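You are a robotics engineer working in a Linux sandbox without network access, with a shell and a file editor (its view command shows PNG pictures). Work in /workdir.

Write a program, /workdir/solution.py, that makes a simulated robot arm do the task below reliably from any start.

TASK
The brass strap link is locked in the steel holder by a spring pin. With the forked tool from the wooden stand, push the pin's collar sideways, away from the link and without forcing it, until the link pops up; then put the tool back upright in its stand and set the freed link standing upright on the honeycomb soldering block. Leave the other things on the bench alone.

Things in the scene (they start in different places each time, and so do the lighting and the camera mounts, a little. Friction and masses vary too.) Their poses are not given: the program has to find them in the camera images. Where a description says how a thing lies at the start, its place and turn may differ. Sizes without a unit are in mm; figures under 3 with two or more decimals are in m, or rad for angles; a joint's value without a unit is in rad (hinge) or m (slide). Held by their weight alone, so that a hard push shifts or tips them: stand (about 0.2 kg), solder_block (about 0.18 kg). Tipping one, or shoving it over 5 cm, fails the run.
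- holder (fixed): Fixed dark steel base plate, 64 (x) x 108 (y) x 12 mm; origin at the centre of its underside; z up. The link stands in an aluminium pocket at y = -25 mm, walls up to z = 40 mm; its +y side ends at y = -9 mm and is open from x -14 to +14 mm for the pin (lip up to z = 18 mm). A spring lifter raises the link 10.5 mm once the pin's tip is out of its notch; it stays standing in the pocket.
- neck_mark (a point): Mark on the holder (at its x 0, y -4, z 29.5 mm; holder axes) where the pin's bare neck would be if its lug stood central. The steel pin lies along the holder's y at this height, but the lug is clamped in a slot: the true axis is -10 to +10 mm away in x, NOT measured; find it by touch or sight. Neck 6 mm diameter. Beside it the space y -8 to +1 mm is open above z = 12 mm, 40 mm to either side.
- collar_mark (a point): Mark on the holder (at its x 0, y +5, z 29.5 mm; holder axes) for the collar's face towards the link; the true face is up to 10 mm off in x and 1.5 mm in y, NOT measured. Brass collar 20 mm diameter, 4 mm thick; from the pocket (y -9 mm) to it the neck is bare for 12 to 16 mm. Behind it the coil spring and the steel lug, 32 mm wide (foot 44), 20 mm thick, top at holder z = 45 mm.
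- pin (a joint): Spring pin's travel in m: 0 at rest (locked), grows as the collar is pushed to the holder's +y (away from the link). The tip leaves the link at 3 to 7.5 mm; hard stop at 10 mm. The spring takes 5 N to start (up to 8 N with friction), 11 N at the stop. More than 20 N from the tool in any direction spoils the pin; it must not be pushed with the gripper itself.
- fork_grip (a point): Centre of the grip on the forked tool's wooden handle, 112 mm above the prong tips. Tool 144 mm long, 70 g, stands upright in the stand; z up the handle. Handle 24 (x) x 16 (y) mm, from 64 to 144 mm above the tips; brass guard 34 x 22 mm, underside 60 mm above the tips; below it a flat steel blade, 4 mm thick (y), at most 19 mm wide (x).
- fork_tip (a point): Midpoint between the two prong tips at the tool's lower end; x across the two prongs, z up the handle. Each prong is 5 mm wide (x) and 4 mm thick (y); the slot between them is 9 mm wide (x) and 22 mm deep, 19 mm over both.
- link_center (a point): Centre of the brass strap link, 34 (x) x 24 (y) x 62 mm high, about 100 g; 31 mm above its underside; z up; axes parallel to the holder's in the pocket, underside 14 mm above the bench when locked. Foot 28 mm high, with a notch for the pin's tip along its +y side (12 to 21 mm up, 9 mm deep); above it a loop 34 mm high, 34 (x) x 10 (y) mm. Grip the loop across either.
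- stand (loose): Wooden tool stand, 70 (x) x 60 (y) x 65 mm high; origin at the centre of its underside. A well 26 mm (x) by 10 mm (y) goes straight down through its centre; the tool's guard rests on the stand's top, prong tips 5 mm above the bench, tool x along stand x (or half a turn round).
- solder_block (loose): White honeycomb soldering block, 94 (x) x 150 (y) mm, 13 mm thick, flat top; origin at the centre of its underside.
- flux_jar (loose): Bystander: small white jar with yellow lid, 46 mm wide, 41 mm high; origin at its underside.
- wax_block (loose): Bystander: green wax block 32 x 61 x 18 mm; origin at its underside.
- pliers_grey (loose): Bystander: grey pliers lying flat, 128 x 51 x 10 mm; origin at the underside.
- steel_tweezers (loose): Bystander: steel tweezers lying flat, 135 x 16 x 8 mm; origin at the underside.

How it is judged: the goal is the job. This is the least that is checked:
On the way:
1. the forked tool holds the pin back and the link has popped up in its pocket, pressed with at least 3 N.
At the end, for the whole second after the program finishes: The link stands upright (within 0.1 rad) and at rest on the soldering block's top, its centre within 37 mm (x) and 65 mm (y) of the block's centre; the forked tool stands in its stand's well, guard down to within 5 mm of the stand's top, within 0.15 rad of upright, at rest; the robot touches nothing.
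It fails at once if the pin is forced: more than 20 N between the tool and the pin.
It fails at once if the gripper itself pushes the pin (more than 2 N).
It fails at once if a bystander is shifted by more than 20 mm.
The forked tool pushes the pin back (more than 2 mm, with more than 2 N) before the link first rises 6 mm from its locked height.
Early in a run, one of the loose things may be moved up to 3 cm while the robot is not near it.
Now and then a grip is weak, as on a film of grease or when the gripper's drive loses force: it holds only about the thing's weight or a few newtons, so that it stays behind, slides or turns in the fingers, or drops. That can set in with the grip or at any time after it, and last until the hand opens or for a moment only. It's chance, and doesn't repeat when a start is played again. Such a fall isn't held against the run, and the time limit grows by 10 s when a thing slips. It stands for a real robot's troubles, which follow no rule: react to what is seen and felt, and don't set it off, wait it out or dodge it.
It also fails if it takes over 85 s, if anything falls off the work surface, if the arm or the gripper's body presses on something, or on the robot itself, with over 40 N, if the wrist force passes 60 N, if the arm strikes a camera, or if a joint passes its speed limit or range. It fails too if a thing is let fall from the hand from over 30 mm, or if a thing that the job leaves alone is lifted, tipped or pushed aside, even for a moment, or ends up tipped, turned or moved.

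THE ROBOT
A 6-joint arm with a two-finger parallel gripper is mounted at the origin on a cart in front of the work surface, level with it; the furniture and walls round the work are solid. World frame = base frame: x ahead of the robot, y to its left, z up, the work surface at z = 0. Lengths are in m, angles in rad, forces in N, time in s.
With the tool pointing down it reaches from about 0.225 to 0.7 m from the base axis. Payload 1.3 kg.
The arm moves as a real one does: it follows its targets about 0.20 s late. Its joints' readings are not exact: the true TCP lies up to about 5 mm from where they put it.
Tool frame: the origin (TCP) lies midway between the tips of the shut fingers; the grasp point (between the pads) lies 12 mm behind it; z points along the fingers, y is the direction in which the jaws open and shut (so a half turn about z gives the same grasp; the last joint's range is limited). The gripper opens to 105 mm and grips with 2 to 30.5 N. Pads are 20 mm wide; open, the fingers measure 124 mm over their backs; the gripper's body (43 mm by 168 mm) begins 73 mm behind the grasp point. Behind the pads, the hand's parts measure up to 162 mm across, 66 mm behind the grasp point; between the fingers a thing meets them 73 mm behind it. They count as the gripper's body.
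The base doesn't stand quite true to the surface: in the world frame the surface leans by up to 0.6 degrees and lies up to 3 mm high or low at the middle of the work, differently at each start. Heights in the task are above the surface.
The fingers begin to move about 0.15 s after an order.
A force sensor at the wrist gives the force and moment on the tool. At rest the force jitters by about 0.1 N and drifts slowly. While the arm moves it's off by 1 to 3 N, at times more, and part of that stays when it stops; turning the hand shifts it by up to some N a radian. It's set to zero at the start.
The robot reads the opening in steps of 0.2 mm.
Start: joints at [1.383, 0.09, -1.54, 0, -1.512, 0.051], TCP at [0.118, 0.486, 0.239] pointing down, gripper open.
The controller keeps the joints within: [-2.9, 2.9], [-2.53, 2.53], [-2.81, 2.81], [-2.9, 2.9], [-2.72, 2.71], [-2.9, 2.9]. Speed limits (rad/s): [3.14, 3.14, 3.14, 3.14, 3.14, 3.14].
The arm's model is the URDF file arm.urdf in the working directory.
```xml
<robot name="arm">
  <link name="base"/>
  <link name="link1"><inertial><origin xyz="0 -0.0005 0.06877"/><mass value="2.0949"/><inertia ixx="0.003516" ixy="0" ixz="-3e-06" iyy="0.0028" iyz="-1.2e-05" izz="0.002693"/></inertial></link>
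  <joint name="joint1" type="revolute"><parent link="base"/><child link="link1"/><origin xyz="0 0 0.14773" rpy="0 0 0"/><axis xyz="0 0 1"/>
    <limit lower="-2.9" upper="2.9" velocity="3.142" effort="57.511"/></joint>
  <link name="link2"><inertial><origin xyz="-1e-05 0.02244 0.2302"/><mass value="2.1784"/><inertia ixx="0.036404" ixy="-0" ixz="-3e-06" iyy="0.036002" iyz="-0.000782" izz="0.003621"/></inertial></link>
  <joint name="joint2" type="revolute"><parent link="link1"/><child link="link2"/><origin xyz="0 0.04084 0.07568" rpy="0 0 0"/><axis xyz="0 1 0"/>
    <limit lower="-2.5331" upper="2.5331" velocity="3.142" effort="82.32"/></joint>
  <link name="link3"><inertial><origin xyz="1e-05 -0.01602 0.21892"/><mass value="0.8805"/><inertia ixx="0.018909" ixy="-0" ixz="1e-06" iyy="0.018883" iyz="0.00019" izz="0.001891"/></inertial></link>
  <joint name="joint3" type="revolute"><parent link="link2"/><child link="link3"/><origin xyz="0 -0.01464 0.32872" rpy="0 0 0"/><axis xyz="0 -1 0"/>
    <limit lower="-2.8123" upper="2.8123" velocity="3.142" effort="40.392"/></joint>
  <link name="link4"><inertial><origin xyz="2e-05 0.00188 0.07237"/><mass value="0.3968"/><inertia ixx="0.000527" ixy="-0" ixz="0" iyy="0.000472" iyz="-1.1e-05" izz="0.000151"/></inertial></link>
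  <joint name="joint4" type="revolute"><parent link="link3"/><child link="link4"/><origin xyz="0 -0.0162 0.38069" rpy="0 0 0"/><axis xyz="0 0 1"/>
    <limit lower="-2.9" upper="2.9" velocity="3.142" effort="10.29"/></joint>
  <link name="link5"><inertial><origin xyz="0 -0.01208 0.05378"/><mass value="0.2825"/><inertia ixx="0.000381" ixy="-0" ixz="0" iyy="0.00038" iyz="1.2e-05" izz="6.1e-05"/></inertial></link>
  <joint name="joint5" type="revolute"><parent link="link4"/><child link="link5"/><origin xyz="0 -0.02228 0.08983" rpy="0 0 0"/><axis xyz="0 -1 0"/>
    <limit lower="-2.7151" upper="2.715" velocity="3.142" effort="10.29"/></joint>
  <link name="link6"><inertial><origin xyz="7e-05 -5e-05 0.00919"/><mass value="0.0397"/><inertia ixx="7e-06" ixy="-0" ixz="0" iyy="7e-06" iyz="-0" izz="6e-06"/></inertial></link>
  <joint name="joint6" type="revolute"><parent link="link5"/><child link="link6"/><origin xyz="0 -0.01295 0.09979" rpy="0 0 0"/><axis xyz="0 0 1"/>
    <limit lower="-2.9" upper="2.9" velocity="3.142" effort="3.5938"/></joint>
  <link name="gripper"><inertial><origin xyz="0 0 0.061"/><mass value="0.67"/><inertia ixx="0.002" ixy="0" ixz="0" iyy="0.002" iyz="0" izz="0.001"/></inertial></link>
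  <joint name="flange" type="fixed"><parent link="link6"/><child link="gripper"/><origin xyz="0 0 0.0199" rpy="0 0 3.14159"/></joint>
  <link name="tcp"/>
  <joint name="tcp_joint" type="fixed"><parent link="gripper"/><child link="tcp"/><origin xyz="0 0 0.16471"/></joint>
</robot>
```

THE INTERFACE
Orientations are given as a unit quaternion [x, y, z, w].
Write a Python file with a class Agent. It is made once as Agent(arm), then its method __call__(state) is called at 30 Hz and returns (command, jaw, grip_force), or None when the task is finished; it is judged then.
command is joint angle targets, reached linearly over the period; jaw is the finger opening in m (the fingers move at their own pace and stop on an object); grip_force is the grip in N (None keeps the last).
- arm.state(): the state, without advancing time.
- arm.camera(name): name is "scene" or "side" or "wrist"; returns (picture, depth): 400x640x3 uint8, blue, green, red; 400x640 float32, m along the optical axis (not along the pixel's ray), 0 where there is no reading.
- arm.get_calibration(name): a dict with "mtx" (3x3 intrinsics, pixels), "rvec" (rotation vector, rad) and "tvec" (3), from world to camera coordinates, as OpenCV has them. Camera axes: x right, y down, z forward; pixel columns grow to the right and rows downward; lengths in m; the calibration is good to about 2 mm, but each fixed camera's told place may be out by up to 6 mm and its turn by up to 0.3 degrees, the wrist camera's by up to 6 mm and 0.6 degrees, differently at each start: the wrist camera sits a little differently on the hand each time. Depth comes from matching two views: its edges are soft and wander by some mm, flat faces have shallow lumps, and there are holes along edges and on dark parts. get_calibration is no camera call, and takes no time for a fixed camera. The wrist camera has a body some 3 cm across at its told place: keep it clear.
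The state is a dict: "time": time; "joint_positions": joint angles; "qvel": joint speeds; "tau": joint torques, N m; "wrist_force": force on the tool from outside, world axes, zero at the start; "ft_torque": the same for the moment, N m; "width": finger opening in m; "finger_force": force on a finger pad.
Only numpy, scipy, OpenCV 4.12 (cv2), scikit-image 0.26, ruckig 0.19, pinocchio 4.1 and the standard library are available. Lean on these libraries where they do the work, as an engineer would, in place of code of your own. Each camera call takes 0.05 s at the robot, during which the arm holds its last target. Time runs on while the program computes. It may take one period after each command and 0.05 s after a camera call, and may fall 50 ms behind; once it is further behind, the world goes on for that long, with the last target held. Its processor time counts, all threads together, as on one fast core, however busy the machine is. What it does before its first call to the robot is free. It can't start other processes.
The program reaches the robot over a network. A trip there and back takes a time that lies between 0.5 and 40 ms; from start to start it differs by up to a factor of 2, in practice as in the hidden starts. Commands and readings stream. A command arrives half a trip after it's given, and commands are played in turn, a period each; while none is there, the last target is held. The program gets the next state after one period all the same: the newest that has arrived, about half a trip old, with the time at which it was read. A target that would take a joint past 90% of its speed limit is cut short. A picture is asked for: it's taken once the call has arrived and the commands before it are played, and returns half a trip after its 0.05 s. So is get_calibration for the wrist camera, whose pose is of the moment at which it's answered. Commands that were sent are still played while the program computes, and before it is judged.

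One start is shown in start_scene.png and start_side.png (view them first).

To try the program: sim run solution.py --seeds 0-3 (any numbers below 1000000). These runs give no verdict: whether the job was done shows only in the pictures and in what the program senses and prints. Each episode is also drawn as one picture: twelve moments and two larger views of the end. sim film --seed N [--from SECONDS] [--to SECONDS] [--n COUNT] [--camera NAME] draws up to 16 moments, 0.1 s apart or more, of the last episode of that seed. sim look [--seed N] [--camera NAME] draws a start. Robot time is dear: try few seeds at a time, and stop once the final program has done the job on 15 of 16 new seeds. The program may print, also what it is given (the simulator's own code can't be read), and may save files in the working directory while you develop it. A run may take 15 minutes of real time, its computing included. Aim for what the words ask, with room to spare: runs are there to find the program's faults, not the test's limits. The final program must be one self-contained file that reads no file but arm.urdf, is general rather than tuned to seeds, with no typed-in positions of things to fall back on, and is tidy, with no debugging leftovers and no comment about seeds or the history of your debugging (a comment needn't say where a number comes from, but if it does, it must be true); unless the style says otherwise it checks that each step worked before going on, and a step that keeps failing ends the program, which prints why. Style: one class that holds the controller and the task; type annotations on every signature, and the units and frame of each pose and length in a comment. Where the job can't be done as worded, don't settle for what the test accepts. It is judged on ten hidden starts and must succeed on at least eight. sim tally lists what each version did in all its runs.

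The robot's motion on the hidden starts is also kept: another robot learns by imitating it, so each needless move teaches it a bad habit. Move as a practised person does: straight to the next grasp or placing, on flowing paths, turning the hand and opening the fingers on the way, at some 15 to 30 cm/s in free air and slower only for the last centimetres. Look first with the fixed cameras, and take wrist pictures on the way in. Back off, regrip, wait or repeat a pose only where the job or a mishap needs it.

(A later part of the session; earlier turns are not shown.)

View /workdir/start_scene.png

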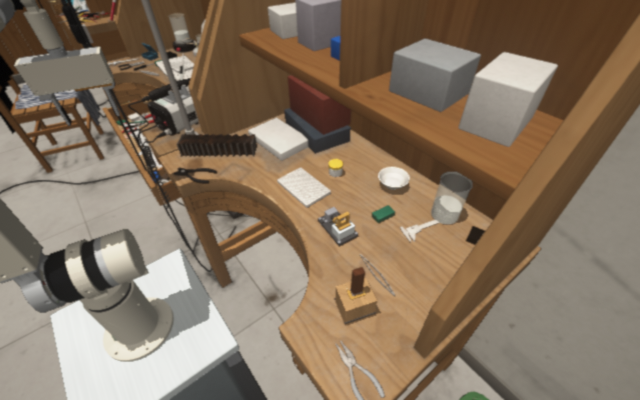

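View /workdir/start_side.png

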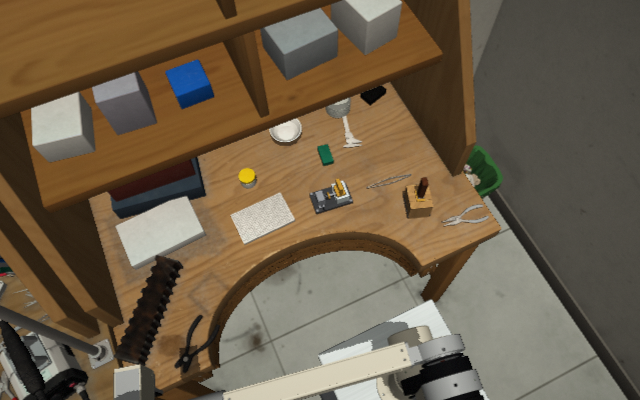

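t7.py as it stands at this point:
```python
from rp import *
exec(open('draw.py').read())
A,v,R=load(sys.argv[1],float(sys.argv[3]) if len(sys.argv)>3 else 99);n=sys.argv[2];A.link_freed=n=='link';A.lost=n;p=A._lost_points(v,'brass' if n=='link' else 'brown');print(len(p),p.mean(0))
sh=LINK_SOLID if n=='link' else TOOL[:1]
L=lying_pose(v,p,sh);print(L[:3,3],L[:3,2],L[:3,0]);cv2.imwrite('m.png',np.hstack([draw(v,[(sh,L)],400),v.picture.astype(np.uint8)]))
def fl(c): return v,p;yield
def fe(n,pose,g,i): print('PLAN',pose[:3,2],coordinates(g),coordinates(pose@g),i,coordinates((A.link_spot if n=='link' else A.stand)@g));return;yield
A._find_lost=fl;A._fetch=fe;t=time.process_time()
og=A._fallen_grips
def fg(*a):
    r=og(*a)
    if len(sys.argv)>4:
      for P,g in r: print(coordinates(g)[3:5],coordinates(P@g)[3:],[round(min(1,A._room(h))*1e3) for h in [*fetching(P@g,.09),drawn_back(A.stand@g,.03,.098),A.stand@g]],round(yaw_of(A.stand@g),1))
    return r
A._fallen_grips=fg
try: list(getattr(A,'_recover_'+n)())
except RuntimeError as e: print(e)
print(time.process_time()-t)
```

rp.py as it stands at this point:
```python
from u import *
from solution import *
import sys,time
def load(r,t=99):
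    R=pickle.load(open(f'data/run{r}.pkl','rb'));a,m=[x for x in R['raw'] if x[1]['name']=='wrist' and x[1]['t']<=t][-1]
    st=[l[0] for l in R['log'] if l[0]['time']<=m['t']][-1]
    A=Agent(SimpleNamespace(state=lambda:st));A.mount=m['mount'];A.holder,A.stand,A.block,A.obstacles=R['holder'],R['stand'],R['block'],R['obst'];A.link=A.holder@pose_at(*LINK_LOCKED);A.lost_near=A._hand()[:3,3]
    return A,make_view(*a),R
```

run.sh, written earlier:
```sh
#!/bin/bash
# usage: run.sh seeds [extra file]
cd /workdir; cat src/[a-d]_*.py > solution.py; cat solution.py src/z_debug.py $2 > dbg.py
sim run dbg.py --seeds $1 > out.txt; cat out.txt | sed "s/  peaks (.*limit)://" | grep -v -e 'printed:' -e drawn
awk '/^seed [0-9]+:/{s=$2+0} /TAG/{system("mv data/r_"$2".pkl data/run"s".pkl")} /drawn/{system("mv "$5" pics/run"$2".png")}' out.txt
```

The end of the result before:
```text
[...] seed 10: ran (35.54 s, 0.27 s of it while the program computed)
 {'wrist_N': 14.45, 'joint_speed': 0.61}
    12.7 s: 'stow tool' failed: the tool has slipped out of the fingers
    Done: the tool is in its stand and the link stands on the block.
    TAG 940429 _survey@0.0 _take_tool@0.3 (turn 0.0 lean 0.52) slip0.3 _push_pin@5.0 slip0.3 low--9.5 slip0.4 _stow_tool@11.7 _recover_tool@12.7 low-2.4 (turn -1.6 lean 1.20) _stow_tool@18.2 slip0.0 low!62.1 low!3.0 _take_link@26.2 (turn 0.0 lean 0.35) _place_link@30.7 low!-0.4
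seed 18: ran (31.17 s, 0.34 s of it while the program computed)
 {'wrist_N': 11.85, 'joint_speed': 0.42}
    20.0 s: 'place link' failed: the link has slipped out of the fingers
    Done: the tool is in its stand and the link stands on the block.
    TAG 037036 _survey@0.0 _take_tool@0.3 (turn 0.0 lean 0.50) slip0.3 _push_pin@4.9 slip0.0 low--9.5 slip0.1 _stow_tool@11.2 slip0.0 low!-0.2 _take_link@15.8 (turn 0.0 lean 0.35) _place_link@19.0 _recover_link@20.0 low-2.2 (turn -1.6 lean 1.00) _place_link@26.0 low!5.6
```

```bash
cd /workdir; sed -i 's/A._room(h)/A._room(h,False)/' t7.py; OMP_NUM_THREADS=1 python t7.py 15 link 99 v | awk 'NR<3||NR%2==1'; python -c "
import cv2,numpy as np
c=np.hstack([cv2.imread('pics/run10.png')[675:],cv2.imread('pics/run18.png')[675:]]);cv2.imwrite('m.png',cv2.resize(c,None,fx=.7,fy=.7))"; ./run.sh 20-31 | sed 's/_survey@0.0//'
```

View /workdir/m.png

```text
1997 [ 0.5778 -0.2117  0.0222]
[ 0.5711 -0.1863  0.0152] [ 0.2195 -0.9755 -0.0142] [-0.9756 -0.2195 -0.0061]
[ 1.5708 -1.    ] [-1.3455  0.585   0.0073] [-31, -34, -34, -8, 17, 51] 1.7
[ 1.5708 -1.2   ] [-1.3471  0.385   0.0066] [-35, -9, -32, 20, 24, 16] 1.7
[ 1.5708 -0.8   ] [-1.3434  0.785   0.0086] [-25, -24, -20, -35, 17, 48] 1.7
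[1.5708 0.8   ] [ 1.7982 -0.785  -0.0086] [-25, -24, -20, -35, 140, 17] 1.7
[ 1.5708 -1.    ] [-1.7455  0.585   0.0073] [-30, -35, -35, -2, 17, 54] 1.7
[-1.5708 -1.    ] [-1.7455  0.585   0.0073] [-30, -35, -35, -2, 158, 60] -1.4
[ 1.5708 -1.2   ] [-1.7471  0.385   0.0066] [-19, -10, -21, 30, 23, 16] 1.7
[-1.5708 -1.2   ] [-1.7471  0.385   0.0066] [-19, -10, -21, 30, 17, 21] -1.4
[ 1.5708 -0.8   ] [-1.7434  0.785   0.0086] [-21, -24, -22, -17, 17, 44] 1.7
[-1.5708  0.8   ] [ 1.3982 -0.785  -0.0086] [-21, -24, -22, -17, 28, 20] -1.4
[1.5708 0.8   ] [ 1.3982 -0.785  -0.0086] [-21, -24, -22, -17, 142, 17] 1.7
[-1.5708 -0.8   ] [-1.7434  0.785   0.0086] [-21, -24, -22, -17, 171, 73] -1.4
no grip on the fallen link leaves room for the hand
seed 20: ran (32.61 s, 0.19 s of it while the program computed)
 {'wrist_N': 10.14, 'joint_speed': 0.52}
    6.2 s: 'take tool' failed: the tool has slid in the fingers
    Done: the tool is in its stand and the link stands on the block.
    TAG 880594  _take_tool@0.3 (turn 0.0 lean 0.50) slip13.7 _stow_tool@6.3 slip0.1 low!0.0 _take_tool@10.2 (turn 0.0 lean 0.50) slip0.1 _push_pin@13.4 slip1.2 low--9.4 slip0.6 _stow_tool@19.8 slip1.1 low!0.0 _take_link@24.3 (turn 0.0 lean 0.35) _place_link@27.6 low!-1.2
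seed 21: ran (25.88 s, 0.07 s of it while the program computed)
 {'wrist_N': 9.8, 'joint_speed': 0.52}
    Done: the tool is in its stand and the link stands on the block.
    TAG 055445  _take_tool@0.3 (turn 0.0 lean 0.51) slip0.1 _push_pin@6.4 slip0.1 low--9.5 slip0.6 _stow_tool@13.1 slip0.0 low!0.1 _take_link@17.6 (turn 0.0 lean 0.35) _place_link@20.8 low!-2.0
seed 22: ran (23.87 s, 0.09 s of it while the program computed)
 {'wrist_N': 10.16, 'joint_speed': 0.29}
    Done: the tool is in its stand and the link stands on the block.
    TAG 860132  _take_tool@0.3 (turn 0.0 lean 0.51) slip0.0 _push_pin@5.3 slip0.2 low--9.5 slip0.5 _stow_tool@11.7 slip0.0 low!0.0 _take_link@16.1 (turn 0.0 lean 0.20) _place_link@19.2 low!0.5
seed 23: ran (25.18 s, 0.12 s of it while the program computed)
 {'wrist_N': 9.99, 'joint_speed': 0.32}
    Done: the tool is in its stand and the link stands on the block.
    TAG 964290  _take_tool@0.3 (turn 0.0 lean 0.51) slip0.1 _push_pin@6.3 slip0.3 low--9.5 slip0.2 _stow_tool@12.7 slip0.3 low!-0.6 _take_link@17.0 (turn 0.0 lean 0.35) _place_link@20.1 low!-1.5
seed 24: ran (26.34 s, 0.12 s of it while the program computed)
 {'wrist_N': 10.43, 'joint_speed': 0.5}
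    Done: the tool is in its stand and the link stands on the block.
    TAG 978728  _take_tool@0.3 (turn 0.0 lean 0.65) slip0.3 _push_pin@6.5 slip0.2 low--9.5 slip0.2 _stow_tool@13.2 slip0.7 low!0.6 _take_link@18.1 (turn 0.0 lean 0.50) _place_link@21.7 low!1.1
seed 25: ran (24.42 s, 0.15 s of it while the program computed)
 {'wrist_N': 10.27, 'joint_speed': 0.3}
    Done: the tool is in its stand and the link stands on the block.
    TAG 996682  _take_tool@0.3 (turn 0.0 lean 0.52) slip0.2 _push_pin@5.2 slip0.1 low--9.5 slip0.1 _stow_tool@11.7 slip0.0 low!-0.1 _take_link@16.3 (turn 0.0 lean 0.35) _place_link@19.6 low!-0.6
seed 26: ran (24.47 s, 0.16 s of it while the program computed)
 {'wrist_N': 10.16, 'joint_speed': 0.54}
    Done: the tool is in its stand and the link stands on the block.
    TAG 906841  _take_tool@0.3 (turn 0.0 lean 0.51) slip0.2 _push_pin@5.0 slip0.2 low--9.5 slip0.3 _stow_tool@11.6 slip0.1 low!-0.2 _take_link@16.2 (turn 0.0 lean 0.35) _place_link@19.5 low!1.4
seed 27: ran (24.77 s, 0.15 s of it while the program computed)
 {'wrist_N': 10.05, 'joint_speed': 0.58}
    Done: the tool is in its stand and the link stands on the block.
    TAG 099364  _take_tool@0.3 (turn -0.0 lean 0.50) slip0.1 _push_pin@5.1 slip0.2 low--9.5 slip0.2 _stow_tool@11.9 slip0.1 low!0.3 _take_link@16.6 (turn 0.0 lean 0.35) _place_link@20.0 low!-0.7
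seed 28: ran (26.17 s, 0.16 s of it while the program computed)
 {'wrist_N': 9.84, 'joint_speed': 0.4}
    Done: the tool is in its stand and the link stands on the block.
    TAG 964977  _take_tool@0.3 (turn 0.0 lean 0.57) slip0.1 _push_pin@6.4 slip0.0 low--9.5 slip0.1 _stow_tool@13.1 slip0.2 low!0.3 _take_link@17.8 (turn 0.0 lean 0.35) _place_link@21.2 low!-0.2
seed 29: ran (25.44 s, 0.07 s of it while the program computed)
 {'wrist_N': 9.74, 'joint_speed': 0.36}
    Done: the tool is in its stand and the link stands on the block.
    TAG 237604  _take_tool@0.3 (turn 0.0 lean 0.59) slip0.0 _push_pin@4.8 slip0.1 low--9.5 slip0.1 _stow_tool@11.9 slip0.2 low!-0.1 _take_link@17.0 (turn 0.0 lean 0.35) _place_link@20.8 low!1.3
seed 30: ran (25.01 s, 0.13 s of it while the program computed)
 {'wrist_N': 10.63, 'joint_speed': 0.31}
    Done: the tool is in its stand and the link stands on the block.
    TAG 931465  _take_tool@0.3 (turn 0.0 lean 0.49) slip0.0 _push_pin@6.2 slip0.2 low--9.5 slip0.6 _stow_tool@12.5 slip0.0 low!-0.0 _take_link@16.8 (turn 0.0 lean 0.35) _place_link@19.8 low!-2.8
seed 31: ran (24.82 s, 0.23 s of it while the program computed)
 {'wrist_N': 9.46, 'joint_speed': 0.58}
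    Done: the tool is in its stand and the link stands on the block.
    TAG 813948  _take_tool@0.3 (turn 0.0 lean 0.66) slip0.2 _push_pin@5.3 slip0.1 low--9.5 slip0.3 _stow_tool@12.0 slip0.1 low!-0.0 _take_link@16.7 (turn 0.0 lean 0.50) _place_link@20.2 low!-0.5
12 run
```

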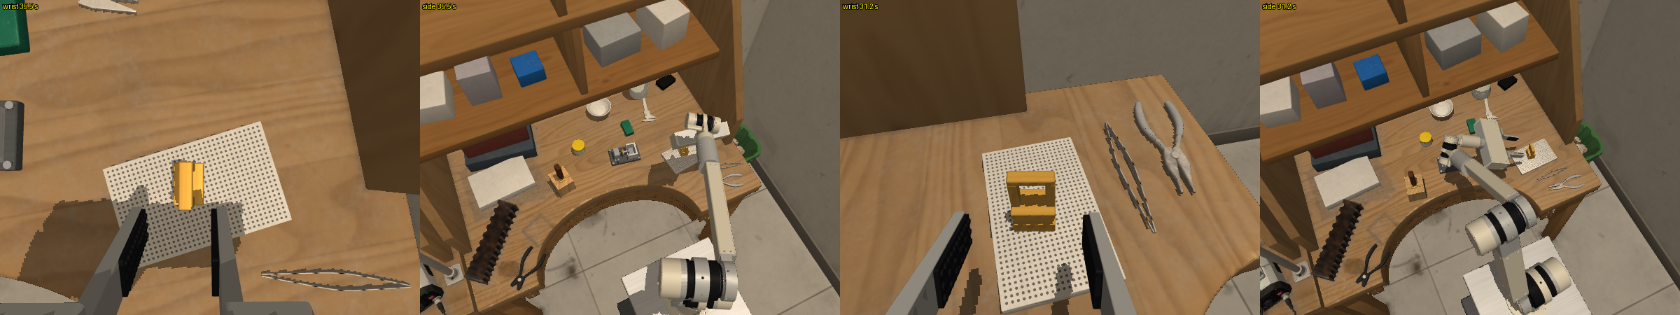

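```bash
cd /workdir; cat > marg.py <<'E'
from rp import *
for r in sys.argv[1:]:
    A,v,R=load(r);F=R['fits'];g=lambda k:[f for f in F if k in f[3]];sp=lambda k:' '.join('%.2f'%f[2][1] for f in g(k))
    sv=lambda n:sorted([f for f in F if f[0] in(1,2) and len(f[1])==n],key=lambda f:-f[2][1])
    def s2(n):
        l=sv(n);w=[f[2][1] for f in l if np.linalg.norm((f[2][0]-l[0][2][0])[:2,3])>.02 or abs(yaw_of(f[2][0])-yaw_of(l[0][2][0]))>.2];return '%.2f/%.2f'%(l[0][2][1],max(w,default=0))
    mv=lambda n,T:np.linalg.norm((sv(n)[0][2][0]-T)[:2,3])*1e3
    L=R['log'];Hi=R['holder'][:3,:3].T
    def pk(k,skip=0):
        f=np.array([s['wrist_force'] for s,q,j,n in L if k in n])[skip:];return np.linalg.norm(f-np.median(f[:5],0),axis=1).max()
    print(r,'survey',s2(4),s2(5),s2(1),'| pads',sp('_calib'),'stand',sp('_sight_stand'),'tool',sp('_sight_stowed'),'hold,pin',sp('_sight_pin'),'link',sp('_sight_link'),[round((f[2][0][2,3]-R['holder'][2,3])*1e3) for f in g('_sight_link')],'moved %.0f %.0f'%(mv(4,R['stand']),mv(1,R['block'])),'F %.1f %.1f'%(pk('_straddle/_lower',8),pk('_press')))
E
python marg.py 8 9 11 12 $(seq 20 31)
```

```bash
cd /workdir; sed -n '/# ---- The task/,/def _calibrate_wrist/p' src/d_agent.py; awk 'length>120' solution.py; wc -l solution.py
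```

```text
8 survey 0.98/0.00 0.95/0.56 1.00/0.00 | pads 0.93 stand 0.95 0.94 tool 0.92 hold,pin 0.82 0.94 link 0.71 0.70 0.89 [87, 87, 76] moved 5 18 F 1.3 9.5
9 survey 0.98/0.00 1.00/0.59 0.99/0.00 | pads 0.93 stand 0.97 0.98 tool 0.98 hold,pin 0.90 0.96 link 0.96 0.92 1.00 [88, 88, 75] moved 6 23 F 1.0 10.3
11 survey 0.98/0.71 0.94/0.44 1.00/0.00 | pads 0.89 stand 0.88 0.97 tool 0.91 hold,pin 0.79 0.96 link 0.83 0.90 0.72 [87, 87, 76] moved 3 29 F 1.0 8.5
12 survey 0.99/0.00 0.96/0.48 1.00/0.00 | pads 0.97 stand 0.94 0.93 tool 0.93 hold,pin 0.94 0.94 link 0.84 0.92 0.83 [89, 88, 75] moved 6 16 F 1.1 10.3
20 survey 0.98/0.00 0.95/0.57 1.00/0.00 | pads 0.96 stand 0.88 0.91 0.88 0.95 tool 0.90 0.89 hold,pin 0.85 0.97 link 0.93 0.79 0.63 [88, 87, 74] moved 9 23 F 1.3 10.2
21 survey 0.99/0.00 0.98/0.58 1.00/0.00 | pads 0.93 stand 0.84 0.98 tool 0.85 hold,pin 0.91 0.88 link 0.74 0.80 0.88 [87, 87, 73] moved 6 37 F 1.1 10.1
22 survey 0.97/0.00 0.92/0.00 1.00/0.00 | pads 0.97 stand 0.97 0.95 tool 0.93 hold,pin 0.88 0.96 link 0.96 0.94 0.91 [88, 87, 76] moved 5 21 F 1.2 10.1
23 survey 0.98/0.00 0.98/0.48 1.00/0.00 | pads 0.91 stand 0.85 0.89 tool 0.93 hold,pin 0.89 0.92 link 0.62 0.57 0.64 [88, 87, 74] moved 3 24 F 1.2 10.2
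24 survey 0.98/0.00 0.98/0.51 1.00/0.00 | pads 0.97 stand 0.95 0.95 tool 0.95 hold,pin 0.87 0.89 link 0.70 0.91 0.94 [88, 87, 76] moved 9 33 F 1.3 10.2
25 survey 0.97/0.00 0.99/0.63 1.00/0.00 | pads 0.96 stand 0.87 0.97 tool 0.88 hold,pin 0.91 0.89 link 0.71 0.94 0.60 [86, 86, 75] moved 7 20 F 1.4 10.5
26 survey 0.99/0.00 0.98/0.58 1.00/0.00 | pads 0.93 stand 0.90 0.97 tool 0.96 hold,pin 0.88 0.92 link 0.79 0.82 0.74 [87, 87, 77] moved 6 20 F 0.8 10.5
27 survey 0.94/0.00 0.96/0.42 1.00/0.00 | pads 0.96 stand 0.91 0.97 tool 0.91 hold,pin 0.90 0.97 link 0.94 0.92 0.97 [88, 87, 75] moved 6 32 F 1.2 9.9
28 survey 0.98/0.00 0.99/0.51 1.00/0.00 | pads 0.93 stand 0.91 0.92 tool 0.94 hold,pin 0.91 0.96 link 0.79 0.90 0.71 [87, 87, 75] moved 2 24 F 1.0 9.6
29 survey 0.99/0.00 0.98/0.53 0.99/0.00 | pads 0.95 stand 0.92 0.93 tool 0.91 hold,pin 0.87 0.99 link 0.72 0.70 0.64 [87, 87, 77] moved 9 30 F 1.1 9.9
30 survey 0.98/0.00 0.90/0.45 1.00/0.00 | pads 0.93 stand 0.91 0.92 tool 0.93 hold,pin 0.84 0.96 link 0.92 0.93 0.70 [85, 86, 72] moved 5 20 F 1.3 10.6
31 survey 0.99/0.69 0.96/0.00 0.99/0.00 | pads 0.89 stand 0.89 0.94 tool 0.91 hold,pin 0.86 0.91 link 0.94 0.61 0.99 [87, 87, 75] moved 2 19 F 2.0 9.3
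```

```text
    # ---- The task ----

    def _task(self) -> Steps:
        """Take the step that the state of things calls for, until done or one keeps failing."""
        failures = Counter()
        while not self.link_placed:
            step = self._next_step()
            name = step.__name__.replace("_", " ").strip()
            try:
                yield from step()
            except RuntimeError as problem:
                failures[name] += 1
                self.grip_trusted = False
                print(f"{self.state['time']:.1f} s: '{name}' failed: {problem}")
                if failures[name] == TRIES:
                    print(f"Giving up: '{name}' failed {TRIES} times.")
                    return
                yield
        print("Done: the tool is in its stand and the link stands on the block.")

    def _next_step(self) -> Callable[[], Steps]:
        """A tool whose grip is in doubt goes back to its stand, to be gripped afresh."""
        if self.link is None:
            return self._survey
        if self.held == "tool":
            return self._push_pin if self.grip_trusted and not self.link_freed else self._stow_tool
        if self.held == "link":
            return self._place_link
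        if self.held == "stand":
            return self._release_stand
        if self.lost:
            return self._recover_tool if self.lost == "tool" else self._recover_link
        return self._take_link if self.link_freed else self._take_tool

    def _survey(self) -> Steps:
        """Find the things and the obstacles with the fixed cameras."""
        self._calibrate_wrist_camera()
        views = self._overview()
        half_circle = np.arange(-1.5, 1.6, 0.15)
        either_way = np.add.outer((0, np.pi), (-0.15, 0, 0.15)).ravel()
        self.stand = self._best("stand", [
            locate(view, STAND_WITH_TOOL, guess, 0.015, half_circle) for view in views for guess in posts(view)])
        self.holder = self._best("holder", [
            locate(view, HOLDER_WITH_LINK, guess, 0.012, either_way)
            for view in views for guess in plates(view, (0.064, 0.108), (0.004, 0.05), 3)])
        self.block = self._best("soldering block", [
            locate(view, BLOCK, guess, 0.015, (-0.1, 0, 0.1))
            for view in views for guess in plates(view, (0.094, 0.150), (0.003, 0.022), 9)])
        self.obstacles = np.vstack([self._surroundings(view) for view in views])
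        self.clutter = np.vstack([view.points[view.grey & (abs(view.height) < 0.03)] for view in views])
        self.link = self.holder @ pose_at(*LINK_LOCKED)
        yield

    def _take_tool(self) -> Steps:
        """Grip the handle low down, where the push has the least leverage, and draw the tool out."""
        grip = self._tool_grip(self.stand)
        if grip is None:
            yield from self._shift_stand()
            return
        self.jaw = 0.05
        yield from self._travel(viewpoint(self.stand @ pose_at(z=TIP_IN_STAND) @ grip))
        view = yield from self._steady_look()
        tool, support = self._sight_stowed_tool(view, self._sight_stand(view, STAND_WITH_TOOL))
        if support < SEEN:
            self.lost, self.lost_near = "tool", self.stand[:3, 3]
            raise RuntimeError("the tool is not in its stand")
        self.obstacles = np.vstack([self.obstacles, self._surroundings(view)])
        grip = self._tool_grip(self.stand)
        if grip is None:
            return
        grasp = level(tool, TOOL_GRIP) @ grip
        yield from self._move(drawn_back(grasp, 0.012, 0.025), blend=0.03)
        yield from self._move(grasp, NEAR)
        yield from self._close("tool", tool)
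        yield from self._move(drawn_back(grasp, 0, TOOL_CARRY - TIP_IN_STAND))
        require(self._follow_slip(self._look("wrist")) < SLIP, "the tool has slid in the fingers")

    def _shift_stand(self) -> Steps:
        """Slide the stand, by as little as will do, to where the hand has room to take the tool."""
        require(not self.stand_shifted, "the hand has no room to take the tool")
        target = self._roomier_place()
        options = [pose_at(y=-0.008 * side) @ grip_at(0.045, side * np.pi / 2, lean)
                   for side in (-1, 1) for lean in (0.8, 0.95, 1.1)]
        routes = ((grip, [viewpoint(self.stand @ grip), self.stand @ grip, target @ grip, viewpoint(target @ grip)])
                  for grip in options)
        grip = self._choose(routes, mind_tool=False)
        require(grip is not None, "the hand has no room to take the tool or to shift its stand")
        self.jaw = 0.1
        yield from self._travel(viewpoint(self.stand @ grip))
        self._sight_stand((yield from self._steady_look()), STAND_WITH_TOOL)
        target = self._roomier_place()
        yield from self._move(self.stand @ grip, NEAR)
        yield from self._close("stand", self.stand)
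        self.stand_shifted = True
        yield from self._move(drawn_back(target @ grip, 0, 0.001), 2 * TOUCH)
        self.stand = target

    def _release_stand(self) -> Steps:
        """Let go of the stand and draw back from it, clear of the handle."""
        yield from self._open()
        yield from self._move(viewpoint(self._aim()), blend=0.02)

    def _push_pin(self) -> Steps:
        """Set the fork astride the neck and push the collar until the link has popped up."""
        yield from self._travel(viewpoint(self.holder @ pose_at(*COLLAR_MARK) @ pose_at(y=-FORK_GAP) @ self.grip))
        view = yield from self._steady_look()
        require(self._follow_slip(view) < SLIP, "the tool has slid in the fingers")
        neck = self._sight_pin(view) @ pose_at(y=-FORK_GAP)
        try:
            neck = yield from self._straddle(neck)
            yield from self._press_collar(neck)
        except RuntimeError:
            if self.held:
                yield from self._withdraw_fork(neck)
            raise
        yield from self._withdraw_fork(neck)

    def _straddle(self, neck: Array) -> Steps:
        """Lower the fork over the neck, stepping aside if a prong lands on it; return the neck's pose."""
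        yield from self._move(neck @ pose_at(z=0.016) @ self.grip, blend=0.004)
        side = 1.0
        for sideways in (0, 0.0025, -0.0025, 0.005, -0.005):
            aim = neck @ pose_at(side * sideways)
            if sideways:
                yield from self._move(drawn_back(self._hand(), 0, 0.005), NEAR)
                yield from self._move(aim @ pose_at(z=0.009) @ self.grip, TOUCH)
            push = yield from self._lower(aim @ self.grip, [(-FORK_DEPTH, TOUCH)])
            if push is None or self._held_in(aim)[2] < -FORK_DEPTH / 2:
                return aim
            if not sideways:
                side = np.copysign(1, push @ neck[:3, 0])
        raise RuntimeError("the fork does not go over the neck")

    def _press_collar(self, neck: Array) -> Steps:
        """Push along the y axis of `neck`, further each time that the link is seen to be still down."""
        start = self._aim()
        rest = np.median(self.forces, axis=0)

        def strained() -> bool:
            self.grip_trusted &= self.state["width"] < self.grip_width + 0.002
            return not self.grip_trusted or np.linalg.norm(self.forces[-1] - rest) > PUSH_FORCE

        # The strokes allow for the gap and for the give of the arm; the force limit ends an overlong one.
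        for stroke in (0.017, 0.0195, 0.022):
            stopped = yield from self._move(pose_at(*stroke * neck[:3, 1]) @ start, PUSH, until=strained)
            yield from self._wait(0.2)
            view = self._look("wrist")
            self.grip_trusted &= self._follow_slip(view) < SLIP
            risen = self._sight_link(view)
            self.link_freed = risen is not None and risen[2, 3] - self.holder[2, 3] > LINK_LOCKED[2] + 0.006
            if self.link_freed or stopped or not self.grip_trusted:
                break
        require(self.link_freed, "the link has not popped up")
        self.link = self.link @ pose_at(z=LINK_RISE)

    def _withdraw_fork(self, neck: Array) -> Steps:
        """Let the spring back and lift the fork; if it has slipped, first rest it on the plate and regrip."""
        hand = self._aim()
        stroke = (np.linalg.inv(neck) @ hand @ np.linalg.inv(self.grip))[1, 3]
        hand = pose_at(*-stroke * neck[:3, 1]) @ hand
        yield from self._move(hand, 2 * TOUCH, blend=0.001)
        if not self.grip_trusted and self._held_in(neck)[2] < 0:
            yield from self._lower(hand, [(-0.008, TOUCH)])
            for self.jaw in (self.grip_width + 0.006, 0.0):
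                yield from self._wait(0.4)
            self._follow_slip(self._look("wrist"))
        yield from self._move(drawn_back(hand, 0, TOOL_CARRY - COLLAR_MARK[2] + FORK_DEPTH), blend=0.012)

    def _stow_tool(self) -> Steps:
        """Lower the blade into the well until the guard is felt on the stand, and let go."""
        tip = self._held_in(self.stand)
        if np.hypot(*tip[:2]) > 0.015 or tip[2] > STAND_TOP + 0.01:
            yield from self._travel(drawn_back(self.stand @ self.grip, 0.03, TOOL_CARRY))
            view = yield from self._steady_look()
            self._follow_slip(view)
            with suppress(RuntimeError):  # if the grip hides the stand, its last pose must do
                self._sight_stand(view, STAND)
            yield from self._move(drawn_back(self.stand @ self.grip, 0, STAND_TOP + 0.016), blend=0.004)
        for x, y in ((0, 0), (0.004, 0), (-0.004, 0), (0.008, 0), (-0.008, 0), (0, 0.004), (0, -0.004)):
            # x runs along the pads, which is the way that the tool can have shifted
            seat = self.stand @ pose_at(*apply(pose_at(yaw=yaw_of(self.grip)), np.array([x, y, TIP_IN_STAND])))
            seated = seat @ self.grip
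            if x or y:
                yield from self._move(drawn_back(self._hand(), 0, STAND_TOP + 0.01 - self._held_in(self.stand)[2]))
                yield from self._move(drawn_back(seated, 0, STAND_TOP + 0.005), TOUCH)
            push = yield from self._lower(seated, [(0.048, 2 * TOUCH), (0.005, NEAR), (-0.006, TOUCH)])
            if push is None or self._held_in(seat)[2] < 0.012:
                break
        else:
            yield from self._move(drawn_back(seated, 0, TOOL_CARRY), NEAR)
            raise RuntimeError("the tool does not go down its well")
        yield from self._open()
        yield from self._move(drawn_back(seated, 0.06 * self.grip[2, 0], ABOVE_HANDLE - seated[2, 3]), blend=0.012)

    def _take_link(self) -> Steps:
        """Grip the loop of the upright link and lift it clear."""
        grip = self._link_grip()
        self.jaw = 0.036 + 0.024 * abs(grip[0, 1])
        yield from self._travel(drawn_back(self.link @ grip, *LINK_VIEW))
        self._review(self._overview())
        link = self._sight_link((yield from self._steady_look()))
        if link is None:
            self.lost, self.lost_near = "link", self.link[:3, 3]
            raise RuntimeError("the link is not where it stood")
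        grasp = level(link, LINK_GRIP) @ self._link_grip()
        yield from self._move(drawn_back(grasp, 0.008, 0.03), blend=0.02)
        yield from self._move(grasp, NEAR)
        yield from self._close("link", link)
        yield from self._move(drawn_back(grasp, 0, LINK_CARRY - link[2, 3]), NEAR, blend=0.012)

    def _place_link(self) -> Steps:
        """Lower the link until the block is felt, let go, and see that it stands."""
        placed = self.link_spot @ self.grip
        yield from self._travel(drawn_back(placed, 0, LINK_CARRY - BLOCK_TOP), blend=0.02)
        yield from self._lower(placed, [(0.024, NEAR), (0.004, 3 * TOUCH), (-0.008, TOUCH)])
        yield from self._open()
        self.link = self.link_spot
        self.lost, self.lost_near = "link", self.link[:3, 3]
        yield from self._move(placed @ pose_at(z=-0.065))
        link = self._sight_link((yield from self._steady_look()))
        self.link_placed = link is not None and self._stands_on_block(link)
        require(self.link_placed, "the link is not seen standing on the block")

    # ---- Fallen things ----

    def _recover_tool(self) -> Steps:
        """Pick the tool up from where it fell, with a grip that can bring it upright into the stand."""
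        view, points = yield from self._find_lost("brown")
        tool = lying_pose(view, points, TOOL[:1])
        flipped = tool @ pose_at(z=TOOL[0][:, 2].min() + TOOL[0][:, 2].max(), roll=np.pi)
        metal = view.points[(view.brass | view.grey) & (view.height > 0.002)]
        if abs(tool[2, 2]) > 0.8:
            tool = max(tool, flipped, key=lambda pose: pose[2, 2])
        else:
            tool = max(tool, flipped, key=lambda pose: np.sum(distance(metal, [TOOL[1], BLADE], pose) < 0.002))
        tip = apply(np.linalg.inv(self.stand), tool[:3, 3])
        if tool[2, 2] > 0.98 and np.hypot(*tip[:2]) < 0.02 and tip[2] < 0.02:
            self.lost = None
            return
        routes = (
            ((pose, grip, inward), [*fetching(pose @ grip, inward), drawn_back(self.stand @ grip, 0.03, TOOL_CARRY),
                                    drawn_back(self.stand @ grip, 0, STAND_TOP + 0.016), self.stand @ grip])
            for pose, grip in self._fallen_grips(view, tool, [*TOOL, BLADE], (0.1, 0.12)) for inward in (0, 0.09))
        plan = self._choose(routes, mind_tool=False)
        require(plan is not None, "no grip on the fallen tool leaves room for the hand")
        yield from self._fetch("tool", *plan)
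        self.grip_trusted = False

    def _recover_link(self) -> Steps:
        """Pick the link up from where it fell, with a grip that can stand it on the block."""
        view, points = yield from self._find_lost("brass")
        link = lying_pose(view, points, LINK_SOLID)
        self.link_placed = self._stands_on_block(link)
        if self.link_placed:
            return
        spots = [self._spot(turn) for turn in sorted(np.arange(-1.5, 1.6, 0.5), key=abs)]
        routes = (
            ((pose, grip, inward, spot),
             [*fetching(pose @ grip, inward), drawn_back(spot @ grip, 0, LINK_CARRY - BLOCK_TOP), spot @ grip])
            for pose, grip in self._fallen_grips(view, link, LINK_SOLID, (0.05,)) for inward in (0, 0.09)
            for spot in spots if abs(yaw_of(spot @ grip)) < 2.2)
        plan = self._choose(routes, mind_tool=True)
        require(plan is not None, "no grip on the fallen link leaves room for the hand")
        *pick, self.link_spot = plan
        yield from self._fetch("link", *pick)

    def _find_lost(self, colour: str) -> Steps:
        """Look down on the lost thing; return the picture and the points on its parts of this colour."""
        self.jaw = 0.08
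        yield from self._move(drawn_back(self._hand(), 0.01, max(0, ABOVE_HANDLE - self._hand()[2, 3])), blend=0.01)
        for _ in range(3):
            x, y, _ = self.lost_near
            hands = [pose_at(x - back, y, ABOVE_HANDLE, heading, -lean) @ DOWN for back in (0.03, 0.07, 0.11, 0.15)
                     for lean in (0.35, 0.55) for heading in (0, np.arctan2(y, x))]
            hand = self._choose(((hand, [hand]) for hand in hands), mind_tool=True)
            require(hand is not None, f"the hand has no room to look for the {self.lost}")
            yield from self._travel(hand)
            view = yield from self._steady_look()
            points = self._lost_points(view, colour)
            if points is not None and np.linalg.norm(points.mean(0)[:2] - (x, y)) < 0.05:
                return view, points
            for name in ("side", "scene"):
                if points is None:
                    points = self._lost_points(self._look(name), colour)
            require(points is not None, f"the {self.lost} is nowhere to be seen")
            self.lost_near = points.mean(0)
        raise RuntimeError(f"the wrist camera does not see the {self.lost}")

    def _lost_points(self, view: View, colour: str) -> Array | None:
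        """Points of the hand-sized patch of this colour that is nearest to where the thing was lost."""
        mask = getattr(view, colour) & (view.height > 0.006) & (view.height < 0.16)
        if colour == "brass":  # not the tool's guard
            mask[mask] = distance(view.points[mask], STAND_WITH_TOOL, self.stand) > 0.005
        mask = cv2.erode(mask.astype(np.uint8), np.ones((3, 3), np.uint8)) > 0
        found = []
        for points in blobs(view, mask):
            width, length = np.sort(cv2.minAreaRect(points[:, :2] * 1000)[1]) / 1000
            if 0.01 < width < 0.05 and 0.02 < length < 0.1:
                found.append(points)
        return min(found, key=lambda points: np.linalg.norm((points.mean(0) - self.lost_near)[:2]), default=None)

    @staticmethod
    def _fallen_grips(view: View, thing: Array, shape: Shape, heights: Sequence[float]) -> list[tuple[Array, Array]]:
        """Pairs of pose and grip that come from above and have room for the fingers, the handiest first.

        The closing jaws can swivel a loose thing a little; the pose is the one that it then has.
        """
        others = view.points[view.height > 0.004]
        others = others[np.linalg.norm(others - apply(thing, np.array([0, 0, heights[0]])), axis=1) < 0.08][::3]
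        others = others[distance(others, shape, thing) > 0.005]
        found = []
        for flip, turn, lean, height, swivel in itertools.product(
                (0, np.pi), np.arange(4) * np.pi / 2, (0.35, 0.6, 0.8, 1.0, 1.2, -0.8), heights, (0, -0.4, 0.4)):
            centre = pose_at(*apply(thing, np.array([0, 0, height])))
            pose = centre @ pose_at(yaw=swivel) @ np.linalg.inv(centre) @ thing @ pose_at(yaw=flip)
            grip = grip_at(height, turn, lean)
            hand = pose @ grip
            if hand[2, 2] > -0.6 or abs(hand[2, 1]) > 0.6:
                continue
            fingers = [(FINGER + (0, opening_for(grip) / 2, 0)) * (1, side, 1) for side in (1, -1)]
            for shallower in (0, 0.004, 0.008, 0.012, 0.015):
                hand = pose @ grip @ pose_at(z=-shallower)
                corners = apply(hand, np.vstack(fingers))
                above = (corners[:, 2] - corners[:, :2] @ view.plane[:2] - view.plane[2]).min()
                if above > 0.0015 and np.sum(distance(others, fingers, hand) < 0.001) < 4:
                    awkwardness = hand[2, 2] + 0.5 * abs(lean) + abs(swivel)
                    found.append((awkwardness, pose, grip @ pose_at(z=-shallower)))
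                    break
        return [entry[1:] for entry in sorted(found, key=lambda entry: entry[0])]

    def _fetch(self, name: str, thing: Array, grip: Array, inward: float) -> Steps:
        """Come in along the fingers, grip a fallen thing and raise it high enough to be turned upright."""
        before, grasp, lifted, raised = fetching(thing @ grip, inward)
        self.jaw = opening_for(grip)
        yield from self._travel(before, blend=0.01)
        yield from self._move(grasp @ pose_at(z=-0.012), NEAR, blend=0.002)
        yield from self._lower(grasp, [(0, TOUCH)])
        yield from self._close(name, thing)
        self.lost = None
        yield from self._move(lifted, NEAR, blend=0.015)
        yield from self._move(raised, blend=0.02)

    # ---- Seeing ----

    def _look(self, name: str) -> View:
        """Take a picture; the wrist camera's pose comes from the joints and its corrected mount."""
        calibration = self.calibrations[name]
        picture, depth = self.arm.camera(name)
        camera = calibration["pose"]
        if name == "wrist":
            joints = (np.array(self.state["joint_positions"]) + self.arm.state()["joint_positions"]) / 2
            camera = self._forward(joints) @ self.mount
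        return make_view(picture, depth, calibration["mtx"], camera)

    def _overview(self) -> list[View]:
        """Pictures from both fixed cameras."""
        return [self._look("scene"), self._look("side")]

    def _steady_look(self) -> Steps:
        """Return a wrist picture, taken as soon as the hand has all but stopped."""
        yield
        for _ in range(20):
            joints = np.array(self.state["joint_positions"])
            jacobian = pin.computeFrameJacobian(self.model, self.data, joints, self.tcp)
            if np.linalg.norm(jacobian[:3] @ self.state["qvel"]) < 0.012:
                break
            yield
        return self._look("wrist")

    def _calibrate_wrist_camera(self) -> None:
1201 solution.py
```

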